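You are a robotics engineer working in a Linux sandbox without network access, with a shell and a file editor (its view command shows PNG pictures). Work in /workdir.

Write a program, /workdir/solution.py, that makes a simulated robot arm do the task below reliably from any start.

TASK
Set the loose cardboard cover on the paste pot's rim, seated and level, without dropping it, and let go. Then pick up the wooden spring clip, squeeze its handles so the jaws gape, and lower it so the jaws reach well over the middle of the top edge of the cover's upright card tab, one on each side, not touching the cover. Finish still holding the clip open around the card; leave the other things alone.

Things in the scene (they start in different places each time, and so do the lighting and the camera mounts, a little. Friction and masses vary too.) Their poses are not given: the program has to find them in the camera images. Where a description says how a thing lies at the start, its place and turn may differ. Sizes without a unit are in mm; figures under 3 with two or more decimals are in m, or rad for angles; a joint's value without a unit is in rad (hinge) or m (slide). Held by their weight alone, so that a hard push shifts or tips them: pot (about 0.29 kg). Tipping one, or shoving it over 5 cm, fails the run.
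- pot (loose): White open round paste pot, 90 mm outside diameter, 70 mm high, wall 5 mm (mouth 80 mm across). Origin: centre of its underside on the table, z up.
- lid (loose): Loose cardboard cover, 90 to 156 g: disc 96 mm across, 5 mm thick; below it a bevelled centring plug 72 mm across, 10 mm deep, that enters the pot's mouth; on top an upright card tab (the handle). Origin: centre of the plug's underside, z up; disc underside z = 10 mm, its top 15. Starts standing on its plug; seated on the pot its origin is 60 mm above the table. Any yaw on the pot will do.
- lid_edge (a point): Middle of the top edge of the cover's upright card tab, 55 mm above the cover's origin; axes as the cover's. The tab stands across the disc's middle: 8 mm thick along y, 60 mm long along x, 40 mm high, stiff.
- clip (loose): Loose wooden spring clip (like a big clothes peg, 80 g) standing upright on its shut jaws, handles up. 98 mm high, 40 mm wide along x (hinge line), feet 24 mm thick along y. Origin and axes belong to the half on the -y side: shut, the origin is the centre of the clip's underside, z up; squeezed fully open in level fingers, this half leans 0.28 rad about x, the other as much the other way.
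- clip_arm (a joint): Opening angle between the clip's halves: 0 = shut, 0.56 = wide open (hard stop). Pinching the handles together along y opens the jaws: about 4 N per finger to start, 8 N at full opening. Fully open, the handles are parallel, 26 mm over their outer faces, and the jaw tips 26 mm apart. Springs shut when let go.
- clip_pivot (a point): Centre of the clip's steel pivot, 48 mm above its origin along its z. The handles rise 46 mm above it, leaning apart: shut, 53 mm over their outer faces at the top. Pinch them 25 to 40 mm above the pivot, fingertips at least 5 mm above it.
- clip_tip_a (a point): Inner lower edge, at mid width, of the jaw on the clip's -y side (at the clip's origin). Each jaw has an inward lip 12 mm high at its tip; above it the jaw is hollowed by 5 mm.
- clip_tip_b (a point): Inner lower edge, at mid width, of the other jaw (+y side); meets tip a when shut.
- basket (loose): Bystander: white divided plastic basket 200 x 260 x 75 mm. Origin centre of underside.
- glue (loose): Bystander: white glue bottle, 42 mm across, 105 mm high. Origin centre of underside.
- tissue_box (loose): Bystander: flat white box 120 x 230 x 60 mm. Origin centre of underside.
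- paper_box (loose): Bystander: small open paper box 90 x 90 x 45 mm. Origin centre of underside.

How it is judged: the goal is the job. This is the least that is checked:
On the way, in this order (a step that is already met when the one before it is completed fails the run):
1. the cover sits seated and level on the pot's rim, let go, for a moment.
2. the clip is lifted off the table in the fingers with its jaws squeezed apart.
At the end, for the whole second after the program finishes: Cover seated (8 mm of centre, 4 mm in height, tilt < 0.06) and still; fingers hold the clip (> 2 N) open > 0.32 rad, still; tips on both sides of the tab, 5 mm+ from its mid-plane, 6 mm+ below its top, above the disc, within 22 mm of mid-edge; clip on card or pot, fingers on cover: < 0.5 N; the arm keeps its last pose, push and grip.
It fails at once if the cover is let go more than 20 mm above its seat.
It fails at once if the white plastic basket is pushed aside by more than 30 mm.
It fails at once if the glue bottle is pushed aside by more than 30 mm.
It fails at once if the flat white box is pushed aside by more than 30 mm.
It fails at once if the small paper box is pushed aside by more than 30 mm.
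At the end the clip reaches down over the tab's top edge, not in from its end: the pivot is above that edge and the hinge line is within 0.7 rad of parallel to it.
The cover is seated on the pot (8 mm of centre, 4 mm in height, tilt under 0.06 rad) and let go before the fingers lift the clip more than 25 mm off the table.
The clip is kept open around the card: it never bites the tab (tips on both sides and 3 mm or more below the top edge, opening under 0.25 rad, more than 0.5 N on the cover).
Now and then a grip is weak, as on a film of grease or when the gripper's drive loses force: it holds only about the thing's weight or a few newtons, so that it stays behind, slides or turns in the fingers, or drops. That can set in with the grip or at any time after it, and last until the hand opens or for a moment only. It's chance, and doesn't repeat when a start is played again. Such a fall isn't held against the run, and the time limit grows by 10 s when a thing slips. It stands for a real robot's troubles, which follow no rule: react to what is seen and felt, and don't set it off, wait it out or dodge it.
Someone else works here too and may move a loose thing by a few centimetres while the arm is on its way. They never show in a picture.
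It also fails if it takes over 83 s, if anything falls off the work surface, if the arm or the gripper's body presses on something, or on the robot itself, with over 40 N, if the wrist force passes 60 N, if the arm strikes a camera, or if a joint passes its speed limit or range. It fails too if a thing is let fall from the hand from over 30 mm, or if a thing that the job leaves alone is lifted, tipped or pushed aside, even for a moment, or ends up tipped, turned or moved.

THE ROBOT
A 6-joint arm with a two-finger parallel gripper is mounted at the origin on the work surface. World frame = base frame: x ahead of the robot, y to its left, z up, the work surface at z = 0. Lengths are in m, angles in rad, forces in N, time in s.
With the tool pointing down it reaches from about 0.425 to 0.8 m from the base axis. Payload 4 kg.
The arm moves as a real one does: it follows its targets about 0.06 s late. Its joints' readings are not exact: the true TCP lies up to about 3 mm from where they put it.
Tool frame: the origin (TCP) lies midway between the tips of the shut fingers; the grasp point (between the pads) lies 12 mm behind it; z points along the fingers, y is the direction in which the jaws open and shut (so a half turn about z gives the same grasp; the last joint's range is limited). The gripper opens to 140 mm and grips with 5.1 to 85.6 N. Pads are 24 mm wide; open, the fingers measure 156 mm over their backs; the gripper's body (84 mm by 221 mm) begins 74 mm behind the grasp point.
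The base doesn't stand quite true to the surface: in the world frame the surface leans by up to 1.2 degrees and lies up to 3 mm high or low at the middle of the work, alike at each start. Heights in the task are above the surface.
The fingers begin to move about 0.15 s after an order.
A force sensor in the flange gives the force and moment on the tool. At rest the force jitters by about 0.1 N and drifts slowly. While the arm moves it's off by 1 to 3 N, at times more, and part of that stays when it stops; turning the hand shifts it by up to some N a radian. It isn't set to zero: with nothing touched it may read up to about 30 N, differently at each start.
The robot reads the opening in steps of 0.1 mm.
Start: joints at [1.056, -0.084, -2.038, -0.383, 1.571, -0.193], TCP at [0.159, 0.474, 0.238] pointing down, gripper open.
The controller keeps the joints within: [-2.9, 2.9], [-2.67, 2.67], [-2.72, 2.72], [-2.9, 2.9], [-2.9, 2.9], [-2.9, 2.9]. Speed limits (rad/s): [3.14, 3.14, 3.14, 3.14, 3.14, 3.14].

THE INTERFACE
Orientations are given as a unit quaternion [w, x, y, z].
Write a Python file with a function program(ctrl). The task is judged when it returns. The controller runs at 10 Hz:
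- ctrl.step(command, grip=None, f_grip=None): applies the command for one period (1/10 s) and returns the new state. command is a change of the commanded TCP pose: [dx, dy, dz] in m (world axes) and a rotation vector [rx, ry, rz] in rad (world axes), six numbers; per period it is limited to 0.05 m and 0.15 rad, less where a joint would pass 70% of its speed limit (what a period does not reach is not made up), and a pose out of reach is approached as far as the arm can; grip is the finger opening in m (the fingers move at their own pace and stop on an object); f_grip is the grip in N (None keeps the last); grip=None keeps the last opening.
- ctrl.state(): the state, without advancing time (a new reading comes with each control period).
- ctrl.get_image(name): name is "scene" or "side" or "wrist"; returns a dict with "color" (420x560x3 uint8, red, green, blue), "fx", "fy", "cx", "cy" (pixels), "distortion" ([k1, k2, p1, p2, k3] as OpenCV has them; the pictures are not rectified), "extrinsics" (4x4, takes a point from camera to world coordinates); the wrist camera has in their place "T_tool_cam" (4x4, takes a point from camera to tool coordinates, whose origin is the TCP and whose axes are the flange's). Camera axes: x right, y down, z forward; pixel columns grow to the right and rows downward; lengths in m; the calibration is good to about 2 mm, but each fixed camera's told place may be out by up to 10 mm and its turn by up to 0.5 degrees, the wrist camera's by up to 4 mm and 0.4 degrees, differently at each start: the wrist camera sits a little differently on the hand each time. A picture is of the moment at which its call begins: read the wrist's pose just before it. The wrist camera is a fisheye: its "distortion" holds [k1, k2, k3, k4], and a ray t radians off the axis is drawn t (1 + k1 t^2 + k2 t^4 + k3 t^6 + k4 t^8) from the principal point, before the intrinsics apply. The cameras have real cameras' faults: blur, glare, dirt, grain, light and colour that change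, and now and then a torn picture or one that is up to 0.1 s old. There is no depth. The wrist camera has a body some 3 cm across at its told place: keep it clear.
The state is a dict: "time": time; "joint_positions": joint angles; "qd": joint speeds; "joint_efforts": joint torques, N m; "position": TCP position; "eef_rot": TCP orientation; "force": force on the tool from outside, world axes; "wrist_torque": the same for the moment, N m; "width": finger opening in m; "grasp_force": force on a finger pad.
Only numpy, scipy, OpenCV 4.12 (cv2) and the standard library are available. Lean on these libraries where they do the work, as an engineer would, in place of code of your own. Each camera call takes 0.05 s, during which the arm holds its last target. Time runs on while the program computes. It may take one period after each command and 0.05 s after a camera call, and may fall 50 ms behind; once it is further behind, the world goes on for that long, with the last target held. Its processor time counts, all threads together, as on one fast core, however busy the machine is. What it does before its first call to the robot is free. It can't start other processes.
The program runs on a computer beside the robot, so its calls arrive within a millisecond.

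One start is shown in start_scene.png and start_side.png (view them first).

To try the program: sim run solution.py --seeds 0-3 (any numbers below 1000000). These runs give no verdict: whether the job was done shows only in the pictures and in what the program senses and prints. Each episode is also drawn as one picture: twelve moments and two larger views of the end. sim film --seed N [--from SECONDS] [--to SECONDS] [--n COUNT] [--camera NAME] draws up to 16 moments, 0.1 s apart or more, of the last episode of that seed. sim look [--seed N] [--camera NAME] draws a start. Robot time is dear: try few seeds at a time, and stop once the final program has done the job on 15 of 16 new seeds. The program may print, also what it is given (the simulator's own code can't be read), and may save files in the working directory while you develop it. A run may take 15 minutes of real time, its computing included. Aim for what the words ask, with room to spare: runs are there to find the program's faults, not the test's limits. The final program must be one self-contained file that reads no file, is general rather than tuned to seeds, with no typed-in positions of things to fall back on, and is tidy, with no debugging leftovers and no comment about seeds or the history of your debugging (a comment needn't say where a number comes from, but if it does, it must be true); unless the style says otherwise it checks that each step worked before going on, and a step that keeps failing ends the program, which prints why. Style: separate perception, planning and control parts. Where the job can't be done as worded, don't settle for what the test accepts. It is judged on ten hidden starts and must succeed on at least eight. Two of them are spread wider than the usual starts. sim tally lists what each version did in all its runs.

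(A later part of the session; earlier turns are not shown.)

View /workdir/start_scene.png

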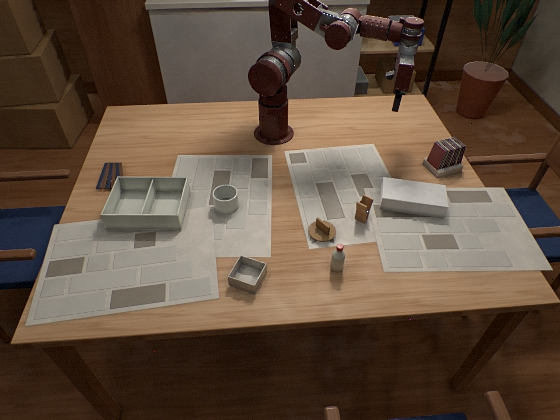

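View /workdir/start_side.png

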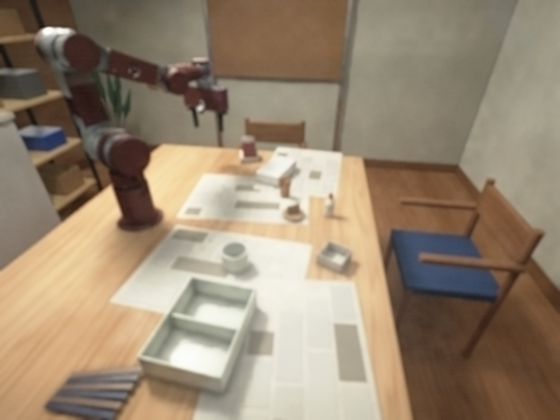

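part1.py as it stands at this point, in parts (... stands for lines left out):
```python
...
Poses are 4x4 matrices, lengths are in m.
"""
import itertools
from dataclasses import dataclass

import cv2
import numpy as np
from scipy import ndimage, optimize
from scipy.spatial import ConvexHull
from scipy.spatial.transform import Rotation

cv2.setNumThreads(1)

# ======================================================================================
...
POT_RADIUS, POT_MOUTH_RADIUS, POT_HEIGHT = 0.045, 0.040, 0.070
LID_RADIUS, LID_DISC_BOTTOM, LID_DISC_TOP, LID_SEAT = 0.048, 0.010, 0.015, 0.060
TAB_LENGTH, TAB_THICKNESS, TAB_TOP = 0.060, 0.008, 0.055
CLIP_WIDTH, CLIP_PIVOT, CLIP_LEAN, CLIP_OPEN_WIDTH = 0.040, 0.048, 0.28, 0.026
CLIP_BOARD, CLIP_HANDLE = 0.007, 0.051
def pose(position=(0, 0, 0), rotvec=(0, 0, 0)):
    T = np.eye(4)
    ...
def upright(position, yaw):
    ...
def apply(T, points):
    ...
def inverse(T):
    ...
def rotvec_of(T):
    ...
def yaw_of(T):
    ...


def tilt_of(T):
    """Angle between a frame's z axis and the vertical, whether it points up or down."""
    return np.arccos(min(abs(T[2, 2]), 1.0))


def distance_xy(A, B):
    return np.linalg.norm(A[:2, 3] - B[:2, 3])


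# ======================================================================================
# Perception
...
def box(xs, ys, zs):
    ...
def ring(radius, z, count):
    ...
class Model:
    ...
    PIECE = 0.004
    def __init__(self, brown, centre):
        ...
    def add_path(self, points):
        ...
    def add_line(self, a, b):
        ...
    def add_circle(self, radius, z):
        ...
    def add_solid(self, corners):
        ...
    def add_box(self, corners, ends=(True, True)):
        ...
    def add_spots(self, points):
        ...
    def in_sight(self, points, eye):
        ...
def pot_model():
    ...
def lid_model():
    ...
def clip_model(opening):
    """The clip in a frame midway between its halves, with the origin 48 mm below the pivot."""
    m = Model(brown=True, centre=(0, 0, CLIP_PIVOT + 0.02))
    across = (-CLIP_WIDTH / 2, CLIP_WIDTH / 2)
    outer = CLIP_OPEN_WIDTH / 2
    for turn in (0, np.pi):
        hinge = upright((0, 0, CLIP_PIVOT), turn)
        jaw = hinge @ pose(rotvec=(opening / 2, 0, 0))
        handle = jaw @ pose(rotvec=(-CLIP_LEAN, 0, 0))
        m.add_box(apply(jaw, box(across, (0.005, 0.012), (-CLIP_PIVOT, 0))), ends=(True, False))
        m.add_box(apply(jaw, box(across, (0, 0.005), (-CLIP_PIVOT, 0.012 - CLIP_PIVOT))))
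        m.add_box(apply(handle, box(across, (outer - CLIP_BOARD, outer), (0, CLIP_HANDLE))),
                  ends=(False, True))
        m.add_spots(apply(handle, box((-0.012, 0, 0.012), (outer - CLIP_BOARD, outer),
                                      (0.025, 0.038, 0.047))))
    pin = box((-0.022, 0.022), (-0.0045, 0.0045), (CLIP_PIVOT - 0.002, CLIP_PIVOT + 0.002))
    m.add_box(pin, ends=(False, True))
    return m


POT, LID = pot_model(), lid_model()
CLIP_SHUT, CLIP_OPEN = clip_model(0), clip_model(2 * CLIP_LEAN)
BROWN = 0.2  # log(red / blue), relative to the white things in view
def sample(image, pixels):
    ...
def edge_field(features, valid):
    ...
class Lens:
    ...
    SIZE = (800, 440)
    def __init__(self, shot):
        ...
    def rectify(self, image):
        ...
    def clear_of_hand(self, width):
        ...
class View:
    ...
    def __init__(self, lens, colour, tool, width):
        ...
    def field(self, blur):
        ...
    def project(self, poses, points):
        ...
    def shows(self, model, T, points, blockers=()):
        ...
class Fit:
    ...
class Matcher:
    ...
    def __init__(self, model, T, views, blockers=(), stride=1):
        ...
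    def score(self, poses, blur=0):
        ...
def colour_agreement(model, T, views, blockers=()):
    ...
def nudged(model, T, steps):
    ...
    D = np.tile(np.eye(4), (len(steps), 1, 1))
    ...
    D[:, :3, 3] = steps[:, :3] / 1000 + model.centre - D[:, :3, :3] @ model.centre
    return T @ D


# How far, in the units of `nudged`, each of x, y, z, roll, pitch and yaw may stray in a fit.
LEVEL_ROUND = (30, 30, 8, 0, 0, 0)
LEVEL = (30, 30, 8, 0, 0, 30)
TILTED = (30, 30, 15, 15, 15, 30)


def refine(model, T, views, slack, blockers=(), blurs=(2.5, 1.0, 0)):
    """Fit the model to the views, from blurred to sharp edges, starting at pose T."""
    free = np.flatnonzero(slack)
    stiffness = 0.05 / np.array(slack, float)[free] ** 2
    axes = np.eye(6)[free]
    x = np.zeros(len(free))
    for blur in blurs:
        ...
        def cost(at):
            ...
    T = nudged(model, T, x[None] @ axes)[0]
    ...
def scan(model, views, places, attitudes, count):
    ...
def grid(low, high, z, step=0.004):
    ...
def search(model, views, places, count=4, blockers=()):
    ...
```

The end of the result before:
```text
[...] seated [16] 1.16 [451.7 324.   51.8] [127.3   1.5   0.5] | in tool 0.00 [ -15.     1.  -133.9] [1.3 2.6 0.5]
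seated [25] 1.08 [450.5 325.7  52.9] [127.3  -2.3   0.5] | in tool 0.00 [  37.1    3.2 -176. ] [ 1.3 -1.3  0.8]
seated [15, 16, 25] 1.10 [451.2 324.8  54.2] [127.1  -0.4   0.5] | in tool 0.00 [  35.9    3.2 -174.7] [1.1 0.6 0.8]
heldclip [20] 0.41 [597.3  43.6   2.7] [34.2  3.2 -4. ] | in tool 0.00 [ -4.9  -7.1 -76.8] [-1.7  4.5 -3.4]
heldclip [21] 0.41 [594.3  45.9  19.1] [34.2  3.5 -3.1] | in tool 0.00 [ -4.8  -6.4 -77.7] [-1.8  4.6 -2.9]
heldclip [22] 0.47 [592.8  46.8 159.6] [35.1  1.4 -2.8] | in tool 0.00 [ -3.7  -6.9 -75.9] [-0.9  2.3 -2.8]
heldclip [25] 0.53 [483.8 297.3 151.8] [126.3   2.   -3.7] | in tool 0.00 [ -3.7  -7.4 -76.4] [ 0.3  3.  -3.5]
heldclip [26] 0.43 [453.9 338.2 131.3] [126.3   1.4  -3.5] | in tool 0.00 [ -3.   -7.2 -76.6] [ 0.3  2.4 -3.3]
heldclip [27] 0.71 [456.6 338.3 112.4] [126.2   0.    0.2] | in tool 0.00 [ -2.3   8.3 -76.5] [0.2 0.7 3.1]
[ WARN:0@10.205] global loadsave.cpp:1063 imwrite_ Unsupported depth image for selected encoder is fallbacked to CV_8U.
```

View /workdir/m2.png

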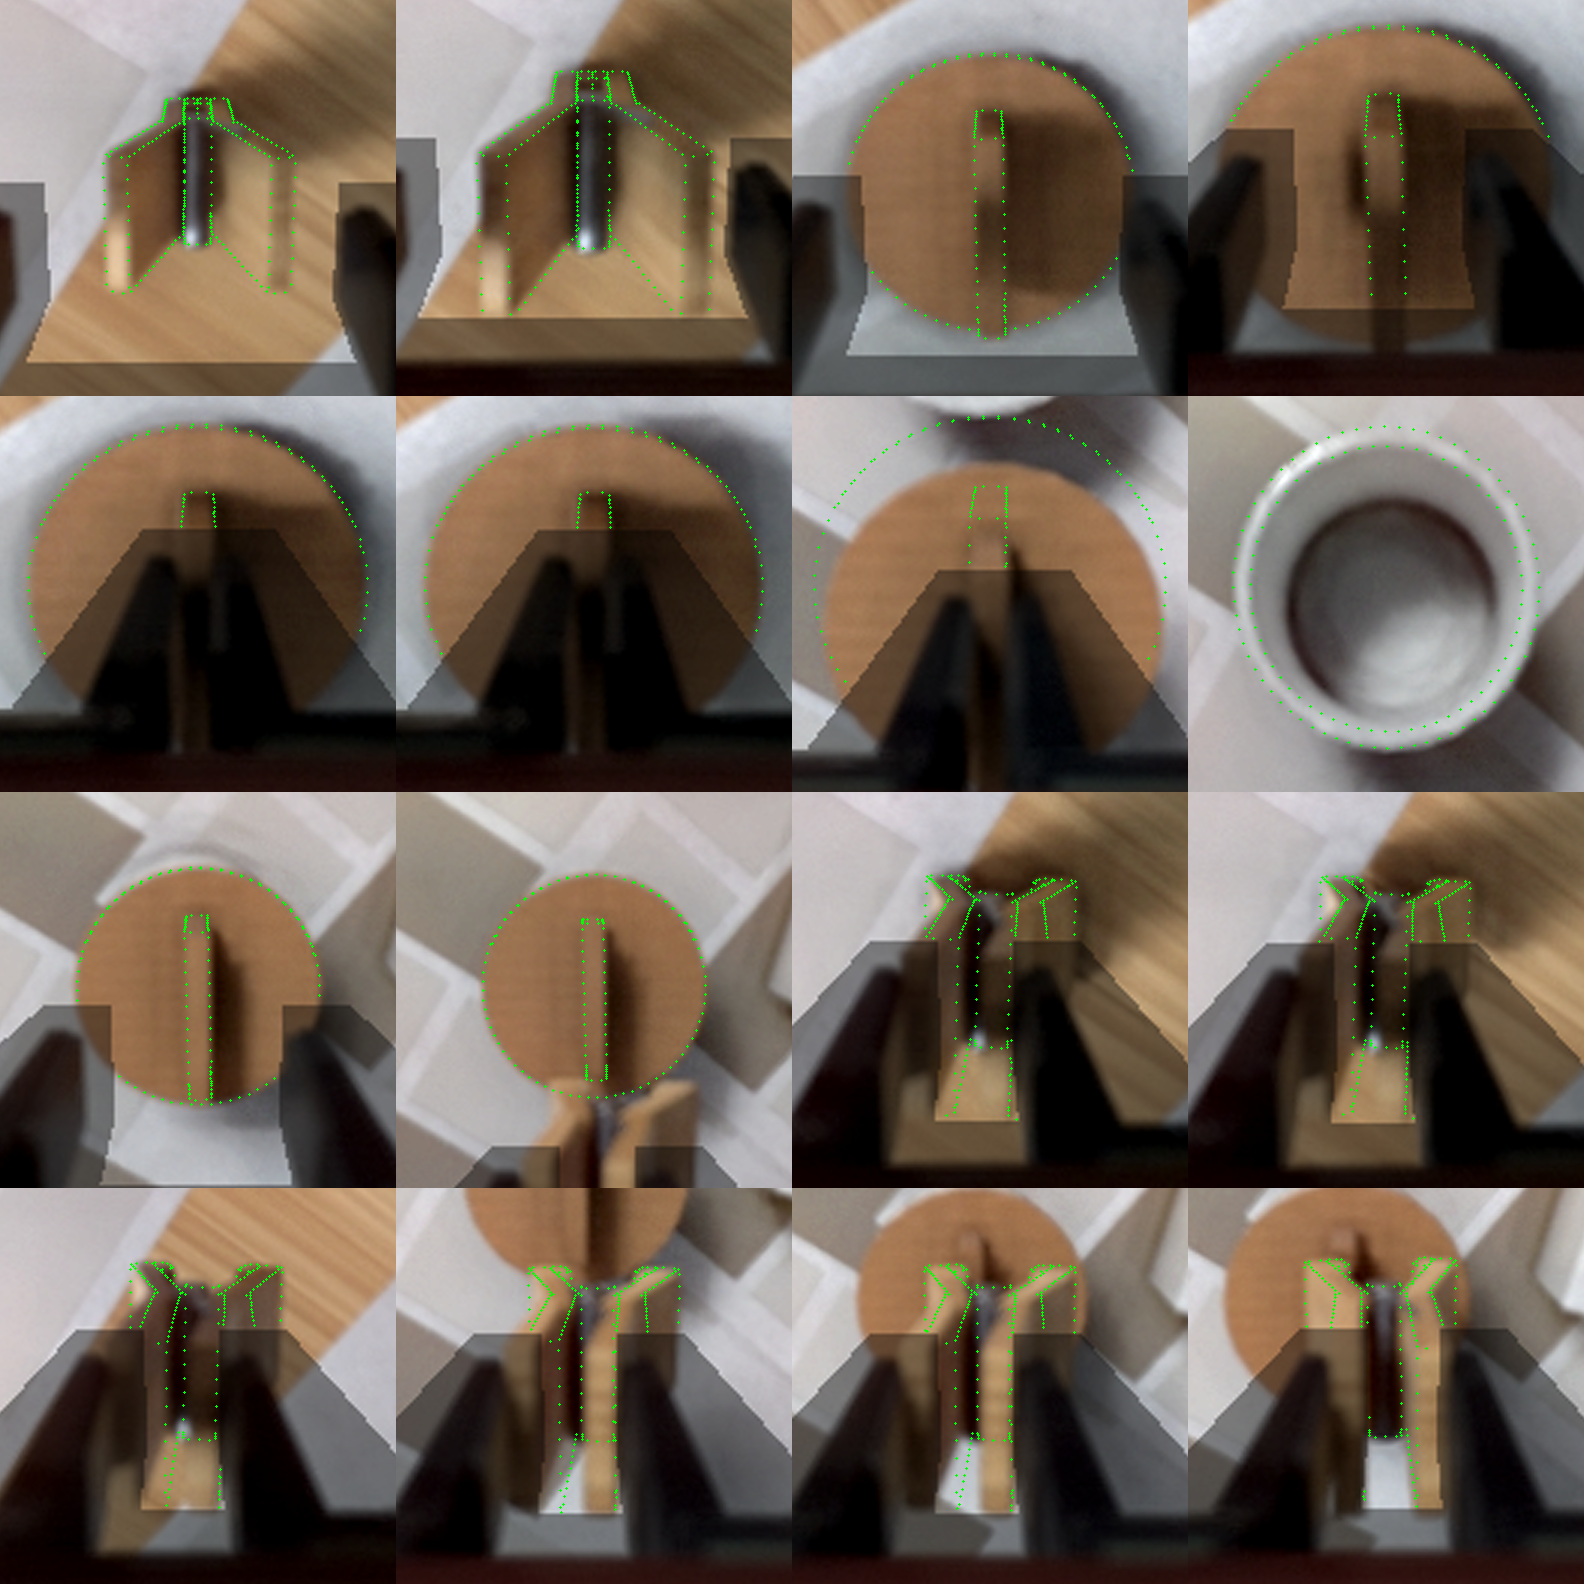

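```bash
cd /workdir; python3 - <<'E'
s=open('part1.py').read()
s=s.replace("from scipy import ndimage, optimize","from scipy import optimize")
s=s.replace("m = Model(brown=True, centre=(0, 0, CLIP_PIVOT + 0.02))","m = Model(brown=True, centre=(0, 0, CLIP_PIVOT + 0.025))")
s=s.replace("TILTED = (30, 30, 15, 15, 15, 30)\n","TILTED = (30, 30, 15, 15, 15, 30)\nLID_IN_HAND = (15, 15, 15, 2, 10, 2)\nCLIP_IN_HAND = (15, 3, 15, 20, 12, 2)\n")
s+='''

def fit_in_hand(model, held, view, slack):
    """Fit a gripped thing that may have slid or swung since it had the pose `held` in the tool frame."""
    moves = np.array(list(itertools.product(np.arange(-12, 13, 4), [0], np.arange(-24, 9, 4),
                                            (-4, 0, 4) if model is not LID else [0],
                                            np.arange(-24, 25, 4), [0])), float)
    expected = view.tool @ held
    poses = nudged(model, expected, moves)
    scores = Matcher(model, expected, [view]).score(poses, blur=1.0)
    fits = [refine(model, T, [view], slack, blurs=(1.0, 0)) for T in (expected, *poses[np.argsort(-scores)[:4]])]
    rival = max(fits[1:], key=lambda fit: fit.score)
    best = rival if rival.score > fits[0].score + 0.05 else fits[0]
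    return Fit(inverse(view.tool) @ best.pose, best.score)


def clip_opening(width):
    """The clip's opening angle when the fingers on the tops of its handles are `width` apart."""
    return 2 * (CLIP_LEAN - np.clip((width - CLIP_OPEN_WIDTH) / (2 * CLIP_HANDLE), 0, CLIP_LEAN))


class Eye:
    """Takes wrist pictures while the arm stands still."""

    def __init__(self, ctrl):
        self.ctrl = ctrl
        self.lens = Lens(ctrl.get_image("wrist"))

    def look(self):
        """The median of three frames, which is proof against a torn one and has less grain."""
        state = self.ctrl.state()
        a, b, c = (self.ctrl.get_image("wrist")["color"] for _ in range(3))
        colour = np.maximum(np.minimum(a, b), np.minimum(np.maximum(a, b), c))
        return View(self.lens, colour, tool_pose(state), state["width"])

    def centre_on(self, held):
        """A gripped tab lies midway between the fingers, so any sideways offset is the camera's."""
        offset = apply(held, LID.centre)[1]
        correction = pose((0, -offset, 0))
        self.lens.mount = correction @ self.lens.mount
        return correction @ held
'''
s=s.replace('''def distance_xy''','''def wrap(angle, period=2 * np.pi):
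    return (angle + period / 2) % period - period / 2


def tool_pose(state):
    return pose(state["position"], Rotation.from_quat(state["eef_rot"], scalar_first=True).as_rotvec())


def distance_xy''')
open('part1.py','w').write(s)
E
cat > part2.py <<'E'


# ======================================================================================
# Planning
# ======================================================================================

DOWN = pose(rotvec=(np.pi, 0, 0))  # tool axes of a hand that points down at yaw 0
HALF_TURN = upright((0, 0, 0), np.pi)
REACH = (0.44, 0.77)
MAX_TWIST = 1.9  # hand yaw relative to the direction from the base

TRAVEL_Z = 0.15  # fingertips clear everything on the table
LID_TRAVEL_Z = 0.165
CLIP_TRAVEL_Z = 0.205
LID_GRIP_Z = 0.032  # fingertips above the cover's origin; the hand's body then clears the bottle
CLIP_GRIP_Z = CLIP_PIVOT + 0.016  # the pads' centres are 28 mm above the pivot
JAW_DEPTH = 0.022  # jaw tips below the tab's top edge


def azimuth_of(T):
    return np.arctan2(T[1, 3], T[0, 3])


def twist_of(tool):
    return wrap(yaw_of(tool) - azimuth_of(tool))


def shifted(T, offset):
    return pose(offset) @ T


def at_height(T, z):
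    return shifted(T, (0, 0, z - T[2, 3]))


def levelled(T):
    return upright(T[:3, 3], yaw_of(T))


def survey_poses(tool):
    """Four tool poses that cover the work area, beginning at the nearer end."""
    azimuths = np.linspace(0.57, -0.57, 4) * (1 if azimuth_of(tool) > 0 else -1)
    return [upright((0.48 * np.cos(a), 0.48 * np.sin(a), 0.25), a) @ DOWN for a in azimuths]


def work_area():
    places = grid((0.2, -0.52), (0.82, 0.52), 0.0)
    radius = np.hypot(places[:, 0], places[:, 1])
    return places[(radius > 0.38) & (radius < 0.81) & (np.abs(places[:, 1]) < 1.3 * places[:, 0])]


def around(T, reach=0.06):
    return grid(T[:2, 3] - reach, T[:2, 3] + reach, T[2, 3])


def facing(thing, tool):
    """Of a thing's two equivalent frames, the one whose x axis is nearer to the tool's."""
    return thing if thing[:3, 0] @ tool[:3, 0] >= 0 else thing @ HALF_TURN


def outward(thing):
    """Of a thing's two equivalent frames, the one whose x axis points away from the base."""
    return facing(thing, upright((0, 0, 0), azimuth_of(thing)))


def grip_pose(thing, height):
    """The tool on a thing's z axis, closing along its y axis."""
    return thing @ pose((0, 0, height)) @ DOWN


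def lookout(thing, yaw, back, z):
    """A tool pose short of a thing, so that what the hand carries doesn't hide it."""
    return at_height(upright(thing[:3, 3], yaw) @ pose((-back, 0, 0)) @ DOWN, z)


def best_lookout(thing, yaws, back, z, tool):
    """The lookout that needs the least turning among those within easy reach."""
    def cost(T):
        radius = np.hypot(*T[:2, 3])
        strain = max(REACH[0] - radius, radius - REACH[1], 0) * 100 + max(abs(twist_of(T)) - MAX_TWIST, 0) * 10
        return strain + 0.1 * abs(twist_of(T) - twist_of(tool))
    return min((lookout(thing, yaw, back, z) for yaw in yaws), key=cost)


def carry_pose(goal, held):
    """The tool pose that takes a held thing to `goal`; the hand leans only if the thing clearly does."""
    tool = goal @ inverse(held)
    if tilt_of(tool) < 0.07:
        tool = levelled(tool) @ DOWN
        tool = shifted(tool, goal[:3, 3] - (tool @ held)[:3, 3])
    return tool


def path(start, goal, speed):
    """Tool poses, one per period, along an arc about the base with a smooth start and stop."""
    def coordinates(T):
        lean = rotvec_of(inverse(levelled(T) @ DOWN) @ T)
        return np.array([np.hypot(*T[:2, 3]), azimuth_of(T), T[2, 3], twist_of(T), *lean])

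    a, b = coordinates(start), coordinates(goal)
    d = b - a
    length = np.linalg.norm([d[0], d[1] * max(a[0], b[0]), d[2]])
    turn = np.linalg.norm([max(abs(d[3]), abs(d[3] + d[1])), *d[4:]])
    seconds = max(np.pi / 2 * length / speed, np.pi / 2 * turn / 1.35, np.sqrt(3 * length), 0.1)
    for phase in np.linspace(0, np.pi, int(np.ceil(seconds / PERIOD)) + 1)[1:]:
        radius, azimuth, z, twist, *lean = a + d * (1 - np.cos(phase)) / 2
        position = (radius * np.cos(azimuth), radius * np.sin(azimuth), z)
        yield upright(position, azimuth + twist) @ DOWN @ pose(rotvec=lean)


# ======================================================================================
# Control
# ======================================================================================

PERIOD = 0.1
TIME_LIMIT = 83.0
LID_FORCE, CLIP_FORCE = 30.0, 35.0
LID_APPROACH_WIDTH, CLIP_APPROACH_WIDTH = 0.046, 0.080
FOUND = {POT: 0.42, LID: 0.42, CLIP_SHUT: 0.36}  # fit scores that wrong matches stay below


class Setback(Exception):
    """A step didn't work; the text says why."""


class Arm:
    """Moves the tool and the fingers, and watches the wrist force and the grip."""

    def __init__(self, ctrl):
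        self.ctrl = ctrl
        self.command = self.tool
        self.held_width = None

    @property
    def state(self):
        return self.ctrl.state()

    @property
    def tool(self):
        return tool_pose(self.state)

    def step(self, target=None, **fingers):
        target = self.command if target is None else target
        change = np.r_[target[:3, 3] - self.command[:3, 3], rotvec_of(target @ inverse(self.command))]
        self.command = target
        state = self.ctrl.step(change, **fingers)
        if self.held_width is not None and abs(state["width"] - self.held_width) > 0.003:
            self.held_width = None
            raise Setback(f"the grip gave way (fingers {state['width'] * 1000:.0f} mm apart)")
        return state

    def wait(self, periods, **fingers):
        for _ in range(periods):
            self.step(**fingers)

    def glide(self, goal, speed=0.4, **fingers):
        """Move through free space without waiting to settle."""
        rest = np.array(self.state["force"])
        for target in path(self.command, goal, speed):
            if np.linalg.norm(self.step(target, **fingers)["force"] - rest) > 25:
                raise Setback("the hand ran into something")

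    def move(self, goal, speed=0.4, **fingers):
        """Move through free space, settle, and take up any offset between command and reading."""
        for _ in range(2):
            self.glide(goal, speed, **fingers)
            self.wait(2)
            error = inverse(goal) @ self.tool
            if np.linalg.norm(error[:3, 3]) < 0.002 and np.linalg.norm(rotvec_of(error)) < 0.01:
                return
            self.wait(1)
            self.command = self.tool

    def travel(self, goal, z, speed=0.4, **fingers):
        """Go to `goal`, first rising to height z if there is far to go."""
        turn = abs(twist_of(goal) - twist_of(self.command))
        if self.command[2, 3] < z - 0.005 and (distance_xy(goal, self.command) > 0.02 or turn > 0.3):
            self.glide(at_height(self.command, z), speed)
        self.move(goal, speed, **fingers)

    def feel(self, goal, pace, limit):
        """Creep straight to `goal` at `pace` per period; stop and return True on a push over `limit`."""
        rest = np.array(self.state["force"])
        start = self.command
        way = goal[:3, 3] - start[:3, 3]
        periods = int(np.ceil(np.linalg.norm(way) / pace))
        shares = np.convolve(np.ones(max(periods, 1)), np.ones(2))
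        for share in (*np.cumsum(shares) / shares.sum(), 1):
            push = self.step(shifted(start, share * way))["force"] - rest
            if push[2] > limit or np.linalg.norm(push[:2]) > 2 * limit:
                return True
        return False

    def close(self, force):
        """Shut the fingers and return the opening at which they stop."""
        self.wait(3, grip=0.0, f_grip=force)
        for _ in range(8):
            before = self.state["width"]
            if abs(self.step()["width"] - before) < 0.0003:
                break
        return self.state["width"]

    def open(self, width):
        self.held_width = None
        for _ in range(10):
            if abs(self.step(grip=width)["width"] - width) < 0.004:
                break


class Job:
    """The task, step by step. A step that fails raises Setback, and the job picks up from there."""

    def __init__(self, ctrl):
        self.arm = Arm(ctrl)
        self.eye = Eye(ctrl)
        self.where = {}  # model -> last known pose
        self.load = None  # (model, pose in the tool frame) of the thing in the hand
        self.seated = False

    def run(self):
        for _ in range(6):
            try:
                self.empty_hand()
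                if len(self.where) < 3:
                    self.survey()
                if not self.seated:
                    self.pick_lid()
                    self.seat_lid()
                self.pick_clip()
                self.straddle_tab()
                print("Done: the cover is seated and the clip is held open around its tab.")
                return
            except Setback as why:
                print(f"{self.arm.state['time']:.1f} s: {why}")
        print("Giving up: the steps keep failing.")

    # ---- finding things

    def survey(self):
        """Find whichever things are not yet known."""
        views = []
        for goal in survey_poses(self.arm.tool):
            self.arm.travel(goal, TRAVEL_Z, speed=0.45, grip=0.01)
            views.append(self.eye.look())
        for model, name in ((LID, "cover"), (POT, "pot"), (CLIP_SHUT, "clip")):
            if model not in self.where:
                fit = search(model, views, work_area())
                if fit.score < 0.85 * FOUND[model]:
                    raise Setback(f"can't find the {name}")
                self.where[model] = fit.pose

    def relocate(self, model, view, name, blockers=()):
        """Find a thing in a close view, allowing for its having been moved a little."""
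        fit = search(model, [view], around(self.where[model]), blockers=blockers)
        if fit.score < FOUND[model]:
            del self.where[model]
            raise Setback(f"the {name} isn't where it was")
        self.where[model] = facing(fit.pose, view.tool)
        return self.where[model]

    def line_up(self, model, name, height, width):
        """Bring the open fingers to `height` straight over a thing, looking again after every move."""
        thing = outward(self.where[model])
        self.arm.travel(at_height(grip_pose(levelled(thing), 0), max(TRAVEL_Z, thing[2, 3] + height)),
                        TRAVEL_Z, grip=width)
        for _ in range(5):
            thing = self.relocate(model, self.eye.look(), name)
            if abs(twist_of(thing)) > MAX_TWIST:
                thing = outward(thing)
            goal = grip_pose(thing, height)
            error = inverse(goal) @ self.arm.tool
            if np.all(np.abs(error[:3, 3]) < (0.005, 0.004, 0.008)) and abs(yaw_of(error)) < 0.08:
                self.arm.move(at_height(goal, self.arm.command[2, 3]))
                return thing
            if distance_xy(goal, self.arm.tool) > 0.015 or abs(yaw_of(error)) > 0.3:
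                goal = at_height(goal, max(goal[2, 3], TRAVEL_Z))
            self.arm.travel(goal, TRAVEL_Z)
        raise Setback(f"can't line up over the {name}")

    def check_load(self, view):
        """Measure how the thing sits in the fingers now; returns how far its origin has moved."""
        model, before = self.load
        fit = fit_in_hand(model, before, view, LID_IN_HAND if model is LID else CLIP_IN_HAND)
        if fit.score < (0.45 if model is LID else 0.22):
            raise Setback("can't see the thing in the fingers")
        self.load = (model, fit.pose)
        return np.linalg.norm(fit.pose[:3, 3] - before[:3, 3])

    # ---- the cover

    def pick_lid(self):
        lid = self.line_up(LID, "cover", TAB_TOP + 0.018, LID_APPROACH_WIDTH)
        if self.arm.feel(grip_pose(lid, LID_GRIP_Z), 0.006, 6):
            raise Setback("a finger landed on something on the way to the tab")
        width = self.arm.close(LID_FORCE)
        if abs(width - TAB_THICKNESS) > 0.002:
            raise Setback("missed the tab")
        self.arm.held_width = width
        view = self.eye.look()
        fit = refine(LID, lid, [view], LEVEL)
        if fit.score < FOUND[LID]:
            raise Setback("the cover isn't where the fingers closed")
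        self.load = (LID, self.eye.centre_on(inverse(view.tool) @ fit.pose))
        self.arm.move(shifted(self.arm.command, (0, 0, 0.02)))
        if self.check_load(self.eye.look()) > 0.006:
            raise Setback("the cover slipped as it was lifted")

    def seat_lid(self):
        yaws = yaw_of(self.arm.command) + np.linspace(-np.pi, np.pi, 25)
        for last_try in (False, False, True):
            post = best_lookout(self.where[POT], yaws, 0.09, LID_TRAVEL_Z, self.arm.command)
            self.arm.travel(post, LID_TRAVEL_Z, speed=0.3)
            view = self.eye.look()
            self.check_load(view)
            held = self.load[1]
            pot = self.relocate(POT, view, "pot", [(LID, view.tool @ held)])
            seat = upright(pot[:3, 3] + (0, 0, LID_SEAT), yaw_of(post))
            goal = carry_pose(seat, held)
            self.arm.glide(shifted(goal, (0, 0, 0.045)), speed=0.3)
            self.arm.move(shifted(goal, (0, 0, 0.02)))
            if self.check_load(self.eye.look()) > 0.004:
                continue
            self.arm.feel(shifted(goal, (0, 0, -0.008)), 0.0015, 6)
            above = self.arm.tool[2, 3] - goal[2, 3]
            if above < 0.005 or (last_try and above < 0.012):
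                break
        else:
            raise Setback("the cover won't go into the pot's mouth")
        self.arm.move_command_up = None
        self.arm.step(shifted(self.arm.command, (0, 0, 0.0015)))
        self.where[LID] = self.arm.tool @ self.load[1]
        self.load = None
        self.arm.open(LID_APPROACH_WIDTH)
        self.check_seated(seat)

    def check_seated(self, seat):
        views = [self.eye.look()]
        self.arm.move(at_height(levelled(self.arm.command) @ DOWN, TRAVEL_Z))
        views.append(self.eye.look())
        fit = refine(LID, levelled(self.where[LID]), views, TILTED)
        self.where[LID] = levelled(fit.pose)
        rise = fit.pose[2, 3] - seat[2, 3]
        if fit.score < FOUND[LID] or distance_xy(fit.pose, seat) > 0.008 or tilt_of(fit.pose) > 0.08 or rise > 0.007:
            raise Setback("the cover isn't seated")
        self.seated = True

    # ---- the clip

    def pick_clip(self):
        clip = self.line_up(CLIP_SHUT, "clip", 0.115, CLIP_APPROACH_WIDTH)
        if self.arm.feel(grip_pose(clip, CLIP_GRIP_Z), 0.007, 5):
            raise Setback("a finger landed on something on the way to the clip's handles")
        fit = refine(CLIP_SHUT, clip, [self.eye.look()], LEVEL)
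        if fit.score < FOUND[CLIP_SHUT] or distance_xy(fit.pose, clip) > 0.006:
            raise Setback("the clip isn't between the fingers")
        clip = self.where[CLIP_SHUT] = at_height(fit.pose, clip[2, 3])
        goal = grip_pose(clip, CLIP_GRIP_Z)
        self.arm.move(goal, grip=0.058, f_grip=CLIP_FORCE)
        for width, rise in zip(np.linspace(0.05, 0.02, 6), (0, 0, 0.001, 0.002, 0.003, 0.004)):
            self.arm.step(shifted(goal, (0, 0, rise)), grip=width)  # the handles grow taller as they close
        width = self.arm.close(CLIP_FORCE)
        if width < CLIP_OPEN_WIDTH - 0.003:
            raise Setback("missed the clip")
        self.load = (CLIP_OPEN, inverse(self.arm.tool) @ clip)
        if width > CLIP_OPEN_WIDTH + 0.003:
            raise Setback("the clip didn't open")
        self.arm.held_width = width
        self.arm.move(shifted(self.arm.command, (0, 0, 0.02)))
        if self.check_load(self.eye.look()) > 0.01:
            raise Setback("the clip slipped as it was lifted")

    def sight_tab(self):
        """The tool pose that has the held clip astride the tab, from a fresh look at both."""
        view = self.eye.look()
        self.check_load(view)
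        held = self.load[1]
        lid = self.relocate(LID, view, "cover", [(CLIP_OPEN, view.tool @ held)])
        return carry_pose(lid @ pose((0, 0, TAB_TOP - JAW_DEPTH - 0.002)), held)

    def straddle_tab(self):
        lid = self.where[LID]
        clear = (0, 0, JAW_DEPTH + 0.012)
        for _ in range(3):
            post = best_lookout(lid, yaw_of(lid) + np.array([0, np.pi]), 0.055, CLIP_TRAVEL_Z, self.arm.command)
            self.arm.travel(post, CLIP_TRAVEL_Z, speed=0.3)
            goal = self.sight_tab()
            self.arm.move(shifted(goal, clear), speed=0.3)
            second = self.sight_tab()
            if not self.near(goal, second, (0.005, 0.003, 0.006)):
                continue
            if not self.arm.feel(goal, 0.004, 3):
                if self.near(self.arm.tool, self.sight_tab(), (0.01, 0.004, 0.008)):
                    self.arm.wait(2)
                    return
            self.arm.glide(shifted(goal, clear))
        raise Setback("can't get the jaws around the tab")

    @staticmethod
    def near(A, B, limits):
        error = inverse(A) @ B
        return np.all(np.abs(error[:3, 3]) < limits) and np.linalg.norm(rotvec_of(error)) < 0.12

    # ---- recovery

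    def empty_hand(self):
        """Stand whatever is still in the fingers back where it came from, and rise clear."""
        self.arm.held_width = None
        if self.load is not None:
            model, held = self.load
            self.load = None
            self.arm.wait(2)
            if self.arm.state["width"] > 0.004 and self.arm.state["grasp_force"] > 0.1:
                home = self.where[LID if model is LID else CLIP_SHUT]
                goal = carry_pose(facing(home, self.arm.tool), held)
                z = LID_TRAVEL_Z if model is LID else CLIP_TRAVEL_Z
                if distance_xy(goal, self.arm.command) > 0.02:
                    self.arm.travel(at_height(goal, z), z, speed=0.3)
                self.arm.move(at_height(goal, min(self.arm.command[2, 3], goal[2, 3] + 0.03)))
                self.arm.feel(shifted(goal, (0, 0, -0.004)), 0.003, 3)
            self.arm.open(LID_APPROACH_WIDTH if model is LID else CLIP_APPROACH_WIDTH)
        if self.arm.command[2, 3] < TRAVEL_Z:
            if self.arm.state["width"] < LID_APPROACH_WIDTH - 0.005:
                self.arm.open(LID_APPROACH_WIDTH)
            self.arm.glide(at_height(self.arm.command, TRAVEL_Z))


def program(ctrl):
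    Job(ctrl).run()
E
sed -i '/move_command_up/d' part2.py
cat > dbg.py <<'E'


# ---------------- debug wrapper
import pickle, os
np.set_printoptions(precision=4,suppress=True,linewidth=200)
LOG=[];REC=[];STEPS=[];C=[None]
def log(*a): LOG.append(f"{C[0].state()['time']:.1f} "+' '.join(str(x) for x in a))
def desc(T): return f'{(1000*T[:3,3]).round(1)} {np.degrees(Rotation.from_matrix(T[:3,:3]).as_euler("ZYX")).round(1)}'
def nm(m): return 'pot' if m is POT else 'lid' if m is LID else 'shut' if m is CLIP_SHUT else 'open'
_V=View.__init__
def _vi(self,lens,colour,tool,width):
    _V(self,lens,colour,tool,width); self.idx=len(REC); REC.append(dict(c=colour,tool=tool,width=width,mount=lens.mount.copy(),t=C[0].state()['time'],fits=[]))
View.__init__=_vi
depth=[0]
def wrapfit(name,hand=False):
    f=globals()[name]
    def g(*a,**k):
        depth[0]+=1; r=f(*a,**k); depth[0]-=1
        if depth[0]==0:
            views=[a[2]] if hand else a[1] if name.startswith('search') else a[2]
            log(name,nm(a[0]),f'v{views[-1].idx} {r.score:.2f}',desc(DOWN@r.pose if hand else r.pose))
            REC[views[-1].idx]['fits'].append((nm(a[0]),views[-1].tool@r.pose if hand else r.pose,r.score))
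        return r
    globals()[name]=g
for n in [n for n in globals() if n.startswith('search')]+['refine']: wrapfit(n)
wrapfit('fit_in_hand',True)
_feel=Arm.feel
def feel(self,goal,*a,**k):
    r=_feel(self,goal,*a,**k); log('feel',r,(1000*(self.tool[:3,3]-goal[:3,3])).round(1),'z',round(self.tool[2,3]*1000,1),'w',round(self.state['width']*1000,1)); return r
Arm.feel=feel
_print=print
def print(*a): log('>>>',*a); _print(*a)
class Px:
    def __init__(s,c): s.c=c; s.state=c.state; s.first=None
    def get_image(s,n):
        im=s.c.get_image(n)
        if s.first is None: s.first=im
        return im
    def step(s,*a,**k):
        r=s.c.step(*a,**k); STEPS.append(r); return r
_program=program
def program(ctrl):
    C[0]=ctrl; p=Px(ctrl)
    try: _program(p)
    finally:
        k=len(os.listdir('runs')); _print('run',k)
        pickle.dump(dict(first=p.first,rec=REC,steps=STEPS,log=LOG),open(f'runs/r{k}.pkl','wb'))
        open(f'logs/r{k}.txt','w').write('\n'.join(LOG)+'\n')
E
mkdir -p runs logs; cat > b.sh <<'E'
cat part1.py part2.py > solution.py; cat solution.py dbg.py > debug.py
E
sh b.sh; sim run debug.py --seeds 1-2; cat logs/r0.txt logs/r1.txt
```

```text
seed 1: ran (62.3 s, 2.4 s of it while the program computed)
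  peaks (forces smoothed over 0.04 s; joint_speed as a share of its limit): {'wrist_N': 7.66, 'joint_speed': 0.42}
  printed:
    12.5 s: the cover slipped as it was lifted
    34.5 s: can't line up over the clip
    41.6 s: can't line up over the clip
    49.5 s: can't line up over the clip
    Done: the cover is seated and the clip is held open around its tab.
    run 0
seed 2: stopped at 83.00 s: out of time (83.0 s, 3.26 s of it while the program computed)
  peaks (forces smoothed over 0.04 s; joint_speed as a share of its limit): {'wrist_N': 8.65, 'joint_speed': 0.35}; upsets: ['lid was moved 19 mm at 7.9 s']
  printed:
    33.5 s: can't get the jaws around the tab
    57.9 s: can't get the jaws around the tab
    81.9 s: can't get the jaws around the tab
    run 1
seed 1 drawn, picture: /workdir/pics/film_16_1.png
seed 2 drawn, picture: /workdir/pics/film_16_2.png
2 run
5.9 search lid v3 0.91 [ 507.6 -109.8   -2.7] [57.3  0.   0. ]
6.0 search pot v3 0.75 [443.5 331.3  -1. ] [0. 0. 0.]
6.5 search shut v3 0.55 [592.7  47.4   2.9] [35.7  0.   0. ]
8.7 search lid v4 1.18 [ 505.8 -114.1   -4.6] [55.6  0.   0. ]
9.6 search lid v5 1.04 [ 506.1 -114.3   -5. ] [56.6  0.   0. ]
11.2 feel False [-1.2  0.3 -1.8] z 25.3 w 46.0
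11.8 refine lid v6 1.24 [ 502.9 -112.4   -3.8] [55.9  0.   0. ]
12.5 fit_in_hand lid v7 1.23 [ -0.3   0.3 -50.7] [-0.9 -0.  -0.3]
12.5 >>> 12.5 s: the cover slipped as it was lifted
13.4 feel False [-0.8  0.2 -1.3] z 40.3 w 7.9
14.8 search lid v8 1.23 [ 504.8 -113.6   -5.4] [56.2  0.   0. ]
15.7 search lid v9 1.08 [ 505.  -113.7   -5.4] [57.9  0.   0. ]
16.9 feel False [-1.2  0.4 -1.7] z 24.8 w 46.0
17.6 refine lid v10 1.23 [ 504.7 -113.7   -4. ] [57.4  0.   0. ]
18.2 fit_in_hand lid v11 1.25 [  0.   -0.  -30.1] [-0.5 -0.3 -0. ]
21.3 fit_in_hand lid v12 1.20 [  0.4   0.1 -28.9] [ 0.1  0.  -0.4]
21.4 search pot v12 0.78 [446.7 326.3  -2.7] [0. 0. 0.]
22.6 fit_in_hand lid v13 1.20 [  0.1  -0.1 -29. ] [ 0.5 -0.3 -0.4]
24.2 feel True [0.6 0.5 8. ] z 86.2 w 7.8
25.7 refine lid v15 1.14 [447.4 326.4  55.7] [103.2  -0.   -0.3]
27.5 search shut v16 0.57 [594.3  47.    0.2] [34.8  0.   0. ]
28.3 search shut v17 0.61 [538.2  40.7   0.2] [91.4  0.   0. ]
30.3 search shut v18 0.72 [593.6  47.   -0. ] [35.9  0.   0. ]
31.9 search shut v19 0.56 [594.1  46.7  -2. ] [35.  0.  0.]
32.7 search shut v20 0.61 [537.2  40.   -2.1] [91.6  0.   0. ]
34.5 >>> 34.5 s: can't line up over the clip
35.0 search shut v21 0.73 [594.1  46.6  -2. ] [35.9  0.   0. ]
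36.6 search shut v22 0.59 [594.   46.7  -2.7] [35.  0.  0.]
37.4 search shut v23 0.61 [536.8  40.   -2.9] [91.8  0.   0. ]
39.4 search shut v24 0.74 [594.5  46.5  -3.3] [35.7  0.   0. ]
41.0 search shut v25 0.62 [593.9  46.6  -4.1] [35.9  0.   0. ]
41.6 >>> 41.6 s: can't line up over the clip
42.5 search shut v26 0.56 [593.6  46.5  -4.1] [34.7  0.   0. ]
43.2 search shut v27 0.60 [536.2  40.1  -4.4] [91.9  0.   0. ]
45.3 search shut v28 0.74 [594.7  46.1  -4.4] [35.6  0.   0. ]
46.9 search shut v29 0.62 [593.7  46.3  -4.6] [34.9  0.   0. ]
47.7 search shut v30 0.61 [536.3  39.9  -4.6] [92.6  0.   0. ]
49.5 >>> 49.5 s: can't line up over the clip
50.0 search shut v31 0.74 [594.9  46.1  -4.8] [35.4  0.   0. ]
51.6 search shut v32 0.62 [593.3  46.2  -4.8] [35.  0.  0.]
52.4 search shut v33 0.58 [593.6  46.4  -5.1] [35.1  0.   0. ]
53.7 feel False [-1.   0.1 -1.7] z 57.2 w 80.0
53.8 refine shut v34 0.59 [592.3  46.2  -6.4] [35.8  0.   0. ]
55.8 fit_in_hand open v35 0.67 [  0.8   0.5 -67.1] [-0.3 -0.2  0. ]
58.4 fit_in_hand open v36 0.80 [ -0.1   0.  -70.9] [ 0.   0.2 -0.6]
58.4 search lid v36 1.17 [446.9 326.8  54.7] [103.2   0.    0. ]
59.4 fit_in_hand open v37 0.71 [  0.4   0.1 -70.9] [ 0.1  0.2 -0.5]
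59.4 search lid v37 1.13 [446.8 326.   54.5] [103.2   0.    0. ]
60.6 feel False [-0.6 -0.1 -1.2] z 155.4 w 25.4
60.7 fit_in_hand open v38 0.68 [  0.4   0.1 -70.9] [ 0.1  0.2 -0.5]
60.8 search lid v38 1.17 [446.8 326.   54.4] [103.4   0.    0. ]
61.0 >>> Done: the cover is seated and the clip is held open around its tab.
5.9 search lid v3 0.86 [452.8 197.8  -0.6] [6. 0. 0.]
6.0 search pot v3 0.73 [545.3  92.5  -2.4] [0. 0. 0.]
6.5 search shut v3 0.70 [ 596.6 -204.8   -1.2] [111.8   0.    0. ]
8.8 search lid v4 1.12 [467.6 189.9  -3.8] [6.9 0.  0. ]
9.5 search lid v5 1.14 [467.5 189.3  -4.8] [7.5 0.  0. ]
10.3 search lid v6 1.14 [467.4 189.4  -5.8] [7.3 0.  0. ]
11.7 feel False [-0.  -0.2  0. ] z 26.2 w 46.0
12.3 refine lid v7 1.21 [467.5 189.3  -5.1] [7.9 0.  0. ]
13.3 fit_in_hand lid v8 1.23 [ -0.8  -0.1 -32. ] [ 0.9  0.9 -0.1]
15.0 fit_in_hand lid v9 1.14 [ -0.3  -0.1 -30.9] [-0.2 -0.1 -0.3]
15.1 search pot v9 0.74 [543.9  93.4  -5.2] [0. 0. 0.]
16.3 fit_in_hand lid v10 0.99 [ -0.9   0.2 -31.4] [-0.3  0.7 -0.1]
17.8 feel True [1.  0.1 8.5] z 86.2 w 7.8
19.3 refine lid v12 1.02 [543.8  93.5  52. ] [-8.5  0.6 -0.8]
21.0 search shut v13 0.74 [ 601.3 -201.7   -5.2] [111.4   0.    0. ]
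21.7 search shut v14 0.79 [ 601.  -200.8   -8.4] [111.6   0.    0. ]
23.0 feel False [-0.7  0.4 -1.4] z 54.1 w 80.0
23.2 refine shut v15 0.75 [ 600.3 -199.8   -9.2] [-68.4   0.    0. ]
25.1 fit_in_hand open v16 0.74 [  0.2  -0.2 -71.4] [-0.3  0.  -0.3]
28.1 fit_in_hand open v17 0.70 [ -0.5  -0.7 -75.2] [ 0.3  0.  -0.7]
28.2 search lid v17 1.03 [544.6  93.6  51. ] [-7.9  0.   0. ]
29.0 fit_in_hand open v18 0.66 [  0.2  -0.8 -74.8] [ 0.8 -0.5 -0.8]
29.1 search lid v18 0.88 [543.5  93.9  51.5] [151.   0.   0.]
30.2 fit_in_hand open v19 0.66 [ -0.3  -0.7 -74.7] [ 0.7 -0.4 -0.8]
30.3 search lid v19 1.03 [544.7  93.6  50.9] [-7.8  0.   0. ]
31.2 fit_in_hand open v20 0.68 [  2.   -1.  -66.6] [ 1.2  0.4 -1.1]
31.3 search lid v20 0.88 [543.7  93.8  51.1] [150.2   0.    0. ]
32.5 fit_in_hand open v21 0.70 [  0.9  -1.  -69.2] [ 1.1  0.2 -1.1]
32.5 search lid v21 1.04 [544.7  93.6  50.7] [-7.8  0.   0. ]
33.4 fit_in_hand open v22 0.68 [  1.4  -1.  -69.3] [ 1.1  0.  -1.1]
33.5 search lid v22 0.89 [543.6  93.8  50.9] [150.2   0.    0. ]
33.5 >>> 33.5 s: can't get the jaws around the tab
38.0 feel True [ 1.1 -0.4  2. ] z 58.9 w 25.5
39.6 search shut v23 0.76 [ 600.4 -198.2   -9.2] [110.6   0.    0. ]
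40.4 search shut v24 0.79 [ 600.3 -198.3  -10.2] [110.5   0.    0. ]
41.7 feel False [-0.7  0.4 -1.4] z 52.4 w 80.0
41.9 refine shut v25 0.76 [ 599.8 -197.4   -9.9] [-69.7   0.    0. ]
43.8 fit_in_hand open v26 0.78 [ -0.5  -0.  -71.3] [-0.2  0.1 -0.3]
46.9 fit_in_hand open v27 0.61 [ -0.   -0.2 -71.1] [-0.2 -0.3 -0.4]
47.0 search lid v27 1.06 [544.8  94.6  50.9] [172.4   0.    0. ]
48.0 fit_in_hand open v28 0.70 [  0.2  -0.6 -71.1] [ 0.6 -0.1 -0.6]
48.0 search lid v28 0.96 [543.9  93.8  51.2] [171.6   0.    0. ]
49.1 feel False [-0.4  0.  -0.8] z 152.3 w 25.5
49.2 fit_in_hand open v29 0.67 [  0.4  -0.7 -71. ] [ 1.1 -0.1 -0.8]
49.3 search lid v29 0.91 [543.6  93.5  51.9] [151.8   0.    0. ]
50.9 fit_in_hand open v30 0.69 [  0.2  -0.4 -71. ] [ 0.4 -0.  -0.5]
51.0 search lid v30 1.07 [544.9  94.7  51.1] [171.8   0.    0. ]
52.0 fit_in_hand open v31 0.61 [  0.4  -0.6 -70.9] [ 0.8 -0.1 -0.6]
52.1 search lid v31 0.96 [543.8  94.   51.4] [171.4   0.    0. ]
53.2 feel False [-0.4  0.  -0.8] z 152.3 w 25.5
53.3 fit_in_hand open v32 0.63 [  0.4  -0.8 -70.9] [ 0.9 -0.1 -0.8]
53.4 search lid v32 0.91 [543.6  93.6  52.1] [155.2   0.    0. ]
55.0 fit_in_hand open v33 0.65 [  0.3  -0.4 -70.6] [ 0.4 -0.2 -0.5]
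55.1 search lid v33 1.07 [544.9  94.7  51.2] [171.9   0.    0. ]
56.1 fit_in_hand open v34 0.61 [  0.5  -0.7 -70.7] [ 0.8 -0.2 -0.7]
56.2 search lid v34 0.96 [544.   93.9  51.5] [171.3   0.    0. ]
57.3 feel False [-0.4  0.  -0.8] z 152.1 w 25.5
57.4 fit_in_hand open v35 0.63 [  0.5  -0.7 -70.7] [ 0.9 -0.1 -0.8]
57.5 search lid v35 0.91 [543.6  93.5  52.1] [155.9   0.    0. ]
57.9 >>> 57.9 s: can't get the jaws around the tab
62.5 feel True [ 0.6 -0.3  0.7] z 57.2 w 25.5
64.0 search shut v36 0.71 [ 599.7 -196.1  -11. ] [109.1   0.    0. ]
64.8 search shut v37 0.79 [ 599.5 -196.4  -10.7] [109.2   0.    0. ]
66.1 feel False [-0.7  0.3 -1.3] z 52.0 w 80.0
66.2 refine shut v38 0.78 [ 599.  -195.6  -10. ] [-70.6   0.    0. ]
68.3 fit_in_hand open v39 0.76 [  1.2   0.1 -67.2] [-0.3 -1.  -0.2]
71.3 fit_in_hand open v40 0.62 [  1.2  -0.  -67.2] [-0.3 -1.  -0.2]
71.4 search lid v40 1.08 [544.6  94.4  51.1] [171.8   0.    0. ]
72.2 fit_in_hand open v41 0.65 [  0.3  -0.5 -71.3] [ 0.4 -0.2 -0.6]
72.3 search lid v41 0.98 [543.9  93.7  51.3] [172.1   0.    0. ]
73.4 feel False [-0.4  0.1 -0.8] z 148.5 w 25.5
73.6 fit_in_hand open v42 0.67 [  0.2  -0.7 -71.3] [ 0.7 -0.  -0.7]
73.7 search lid v42 0.96 [543.6  93.5  51.9] [153.7   0.    0. ]
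75.2 fit_in_hand open v43 0.66 [ -0.1  -0.1 -71.1] [-0.1 -0.2 -0.3]
75.3 search lid v43 1.08 [544.7  94.4  51.2] [171.8   0.    0. ]
76.2 fit_in_hand open v44 0.56 [  0.2  -0.8 -71.1] [ 0.7 -0.1 -0.7]
76.2 search lid v44 0.97 [543.7  93.9  51.3] [171.4   0.    0. ]
77.3 feel False [-0.4  0.  -0.8] z 152.5 w 25.5
77.5 fit_in_hand open v45 0.62 [  0.3  -0.7 -71.1] [ 0.8 -0.1 -0.7]
77.5 search lid v45 0.96 [543.5  93.5  51.8] [149.3   0.    0. ]
79.1 fit_in_hand open v46 0.66 [ -0.1  -0.2 -70.9] [ 0.1 -0.1 -0.4]
79.2 search lid v46 1.09 [544.7  94.4  51.1] [172.1   0.    0. ]
80.0 fit_in_hand open v47 0.60 [  0.2  -0.7 -71. ] [ 0.7 -0.1 -0.7]
80.1 search lid v47 0.96 [543.8  93.8  51.3] [171.6   0.    0. ]
81.2 feel False [-0.4  0.  -0.8] z 152.2 w 25.5
81.4 fit_in_hand open v48 0.58 [  0.3  -0.8 -70.9] [ 0.9 -0.  -0.8]
81.5 search lid v48 0.93 [543.6  93.4  51.7] [150.5   0.    0. ]
81.9 >>> 81.9 s: can't get the jaws around the tab
```

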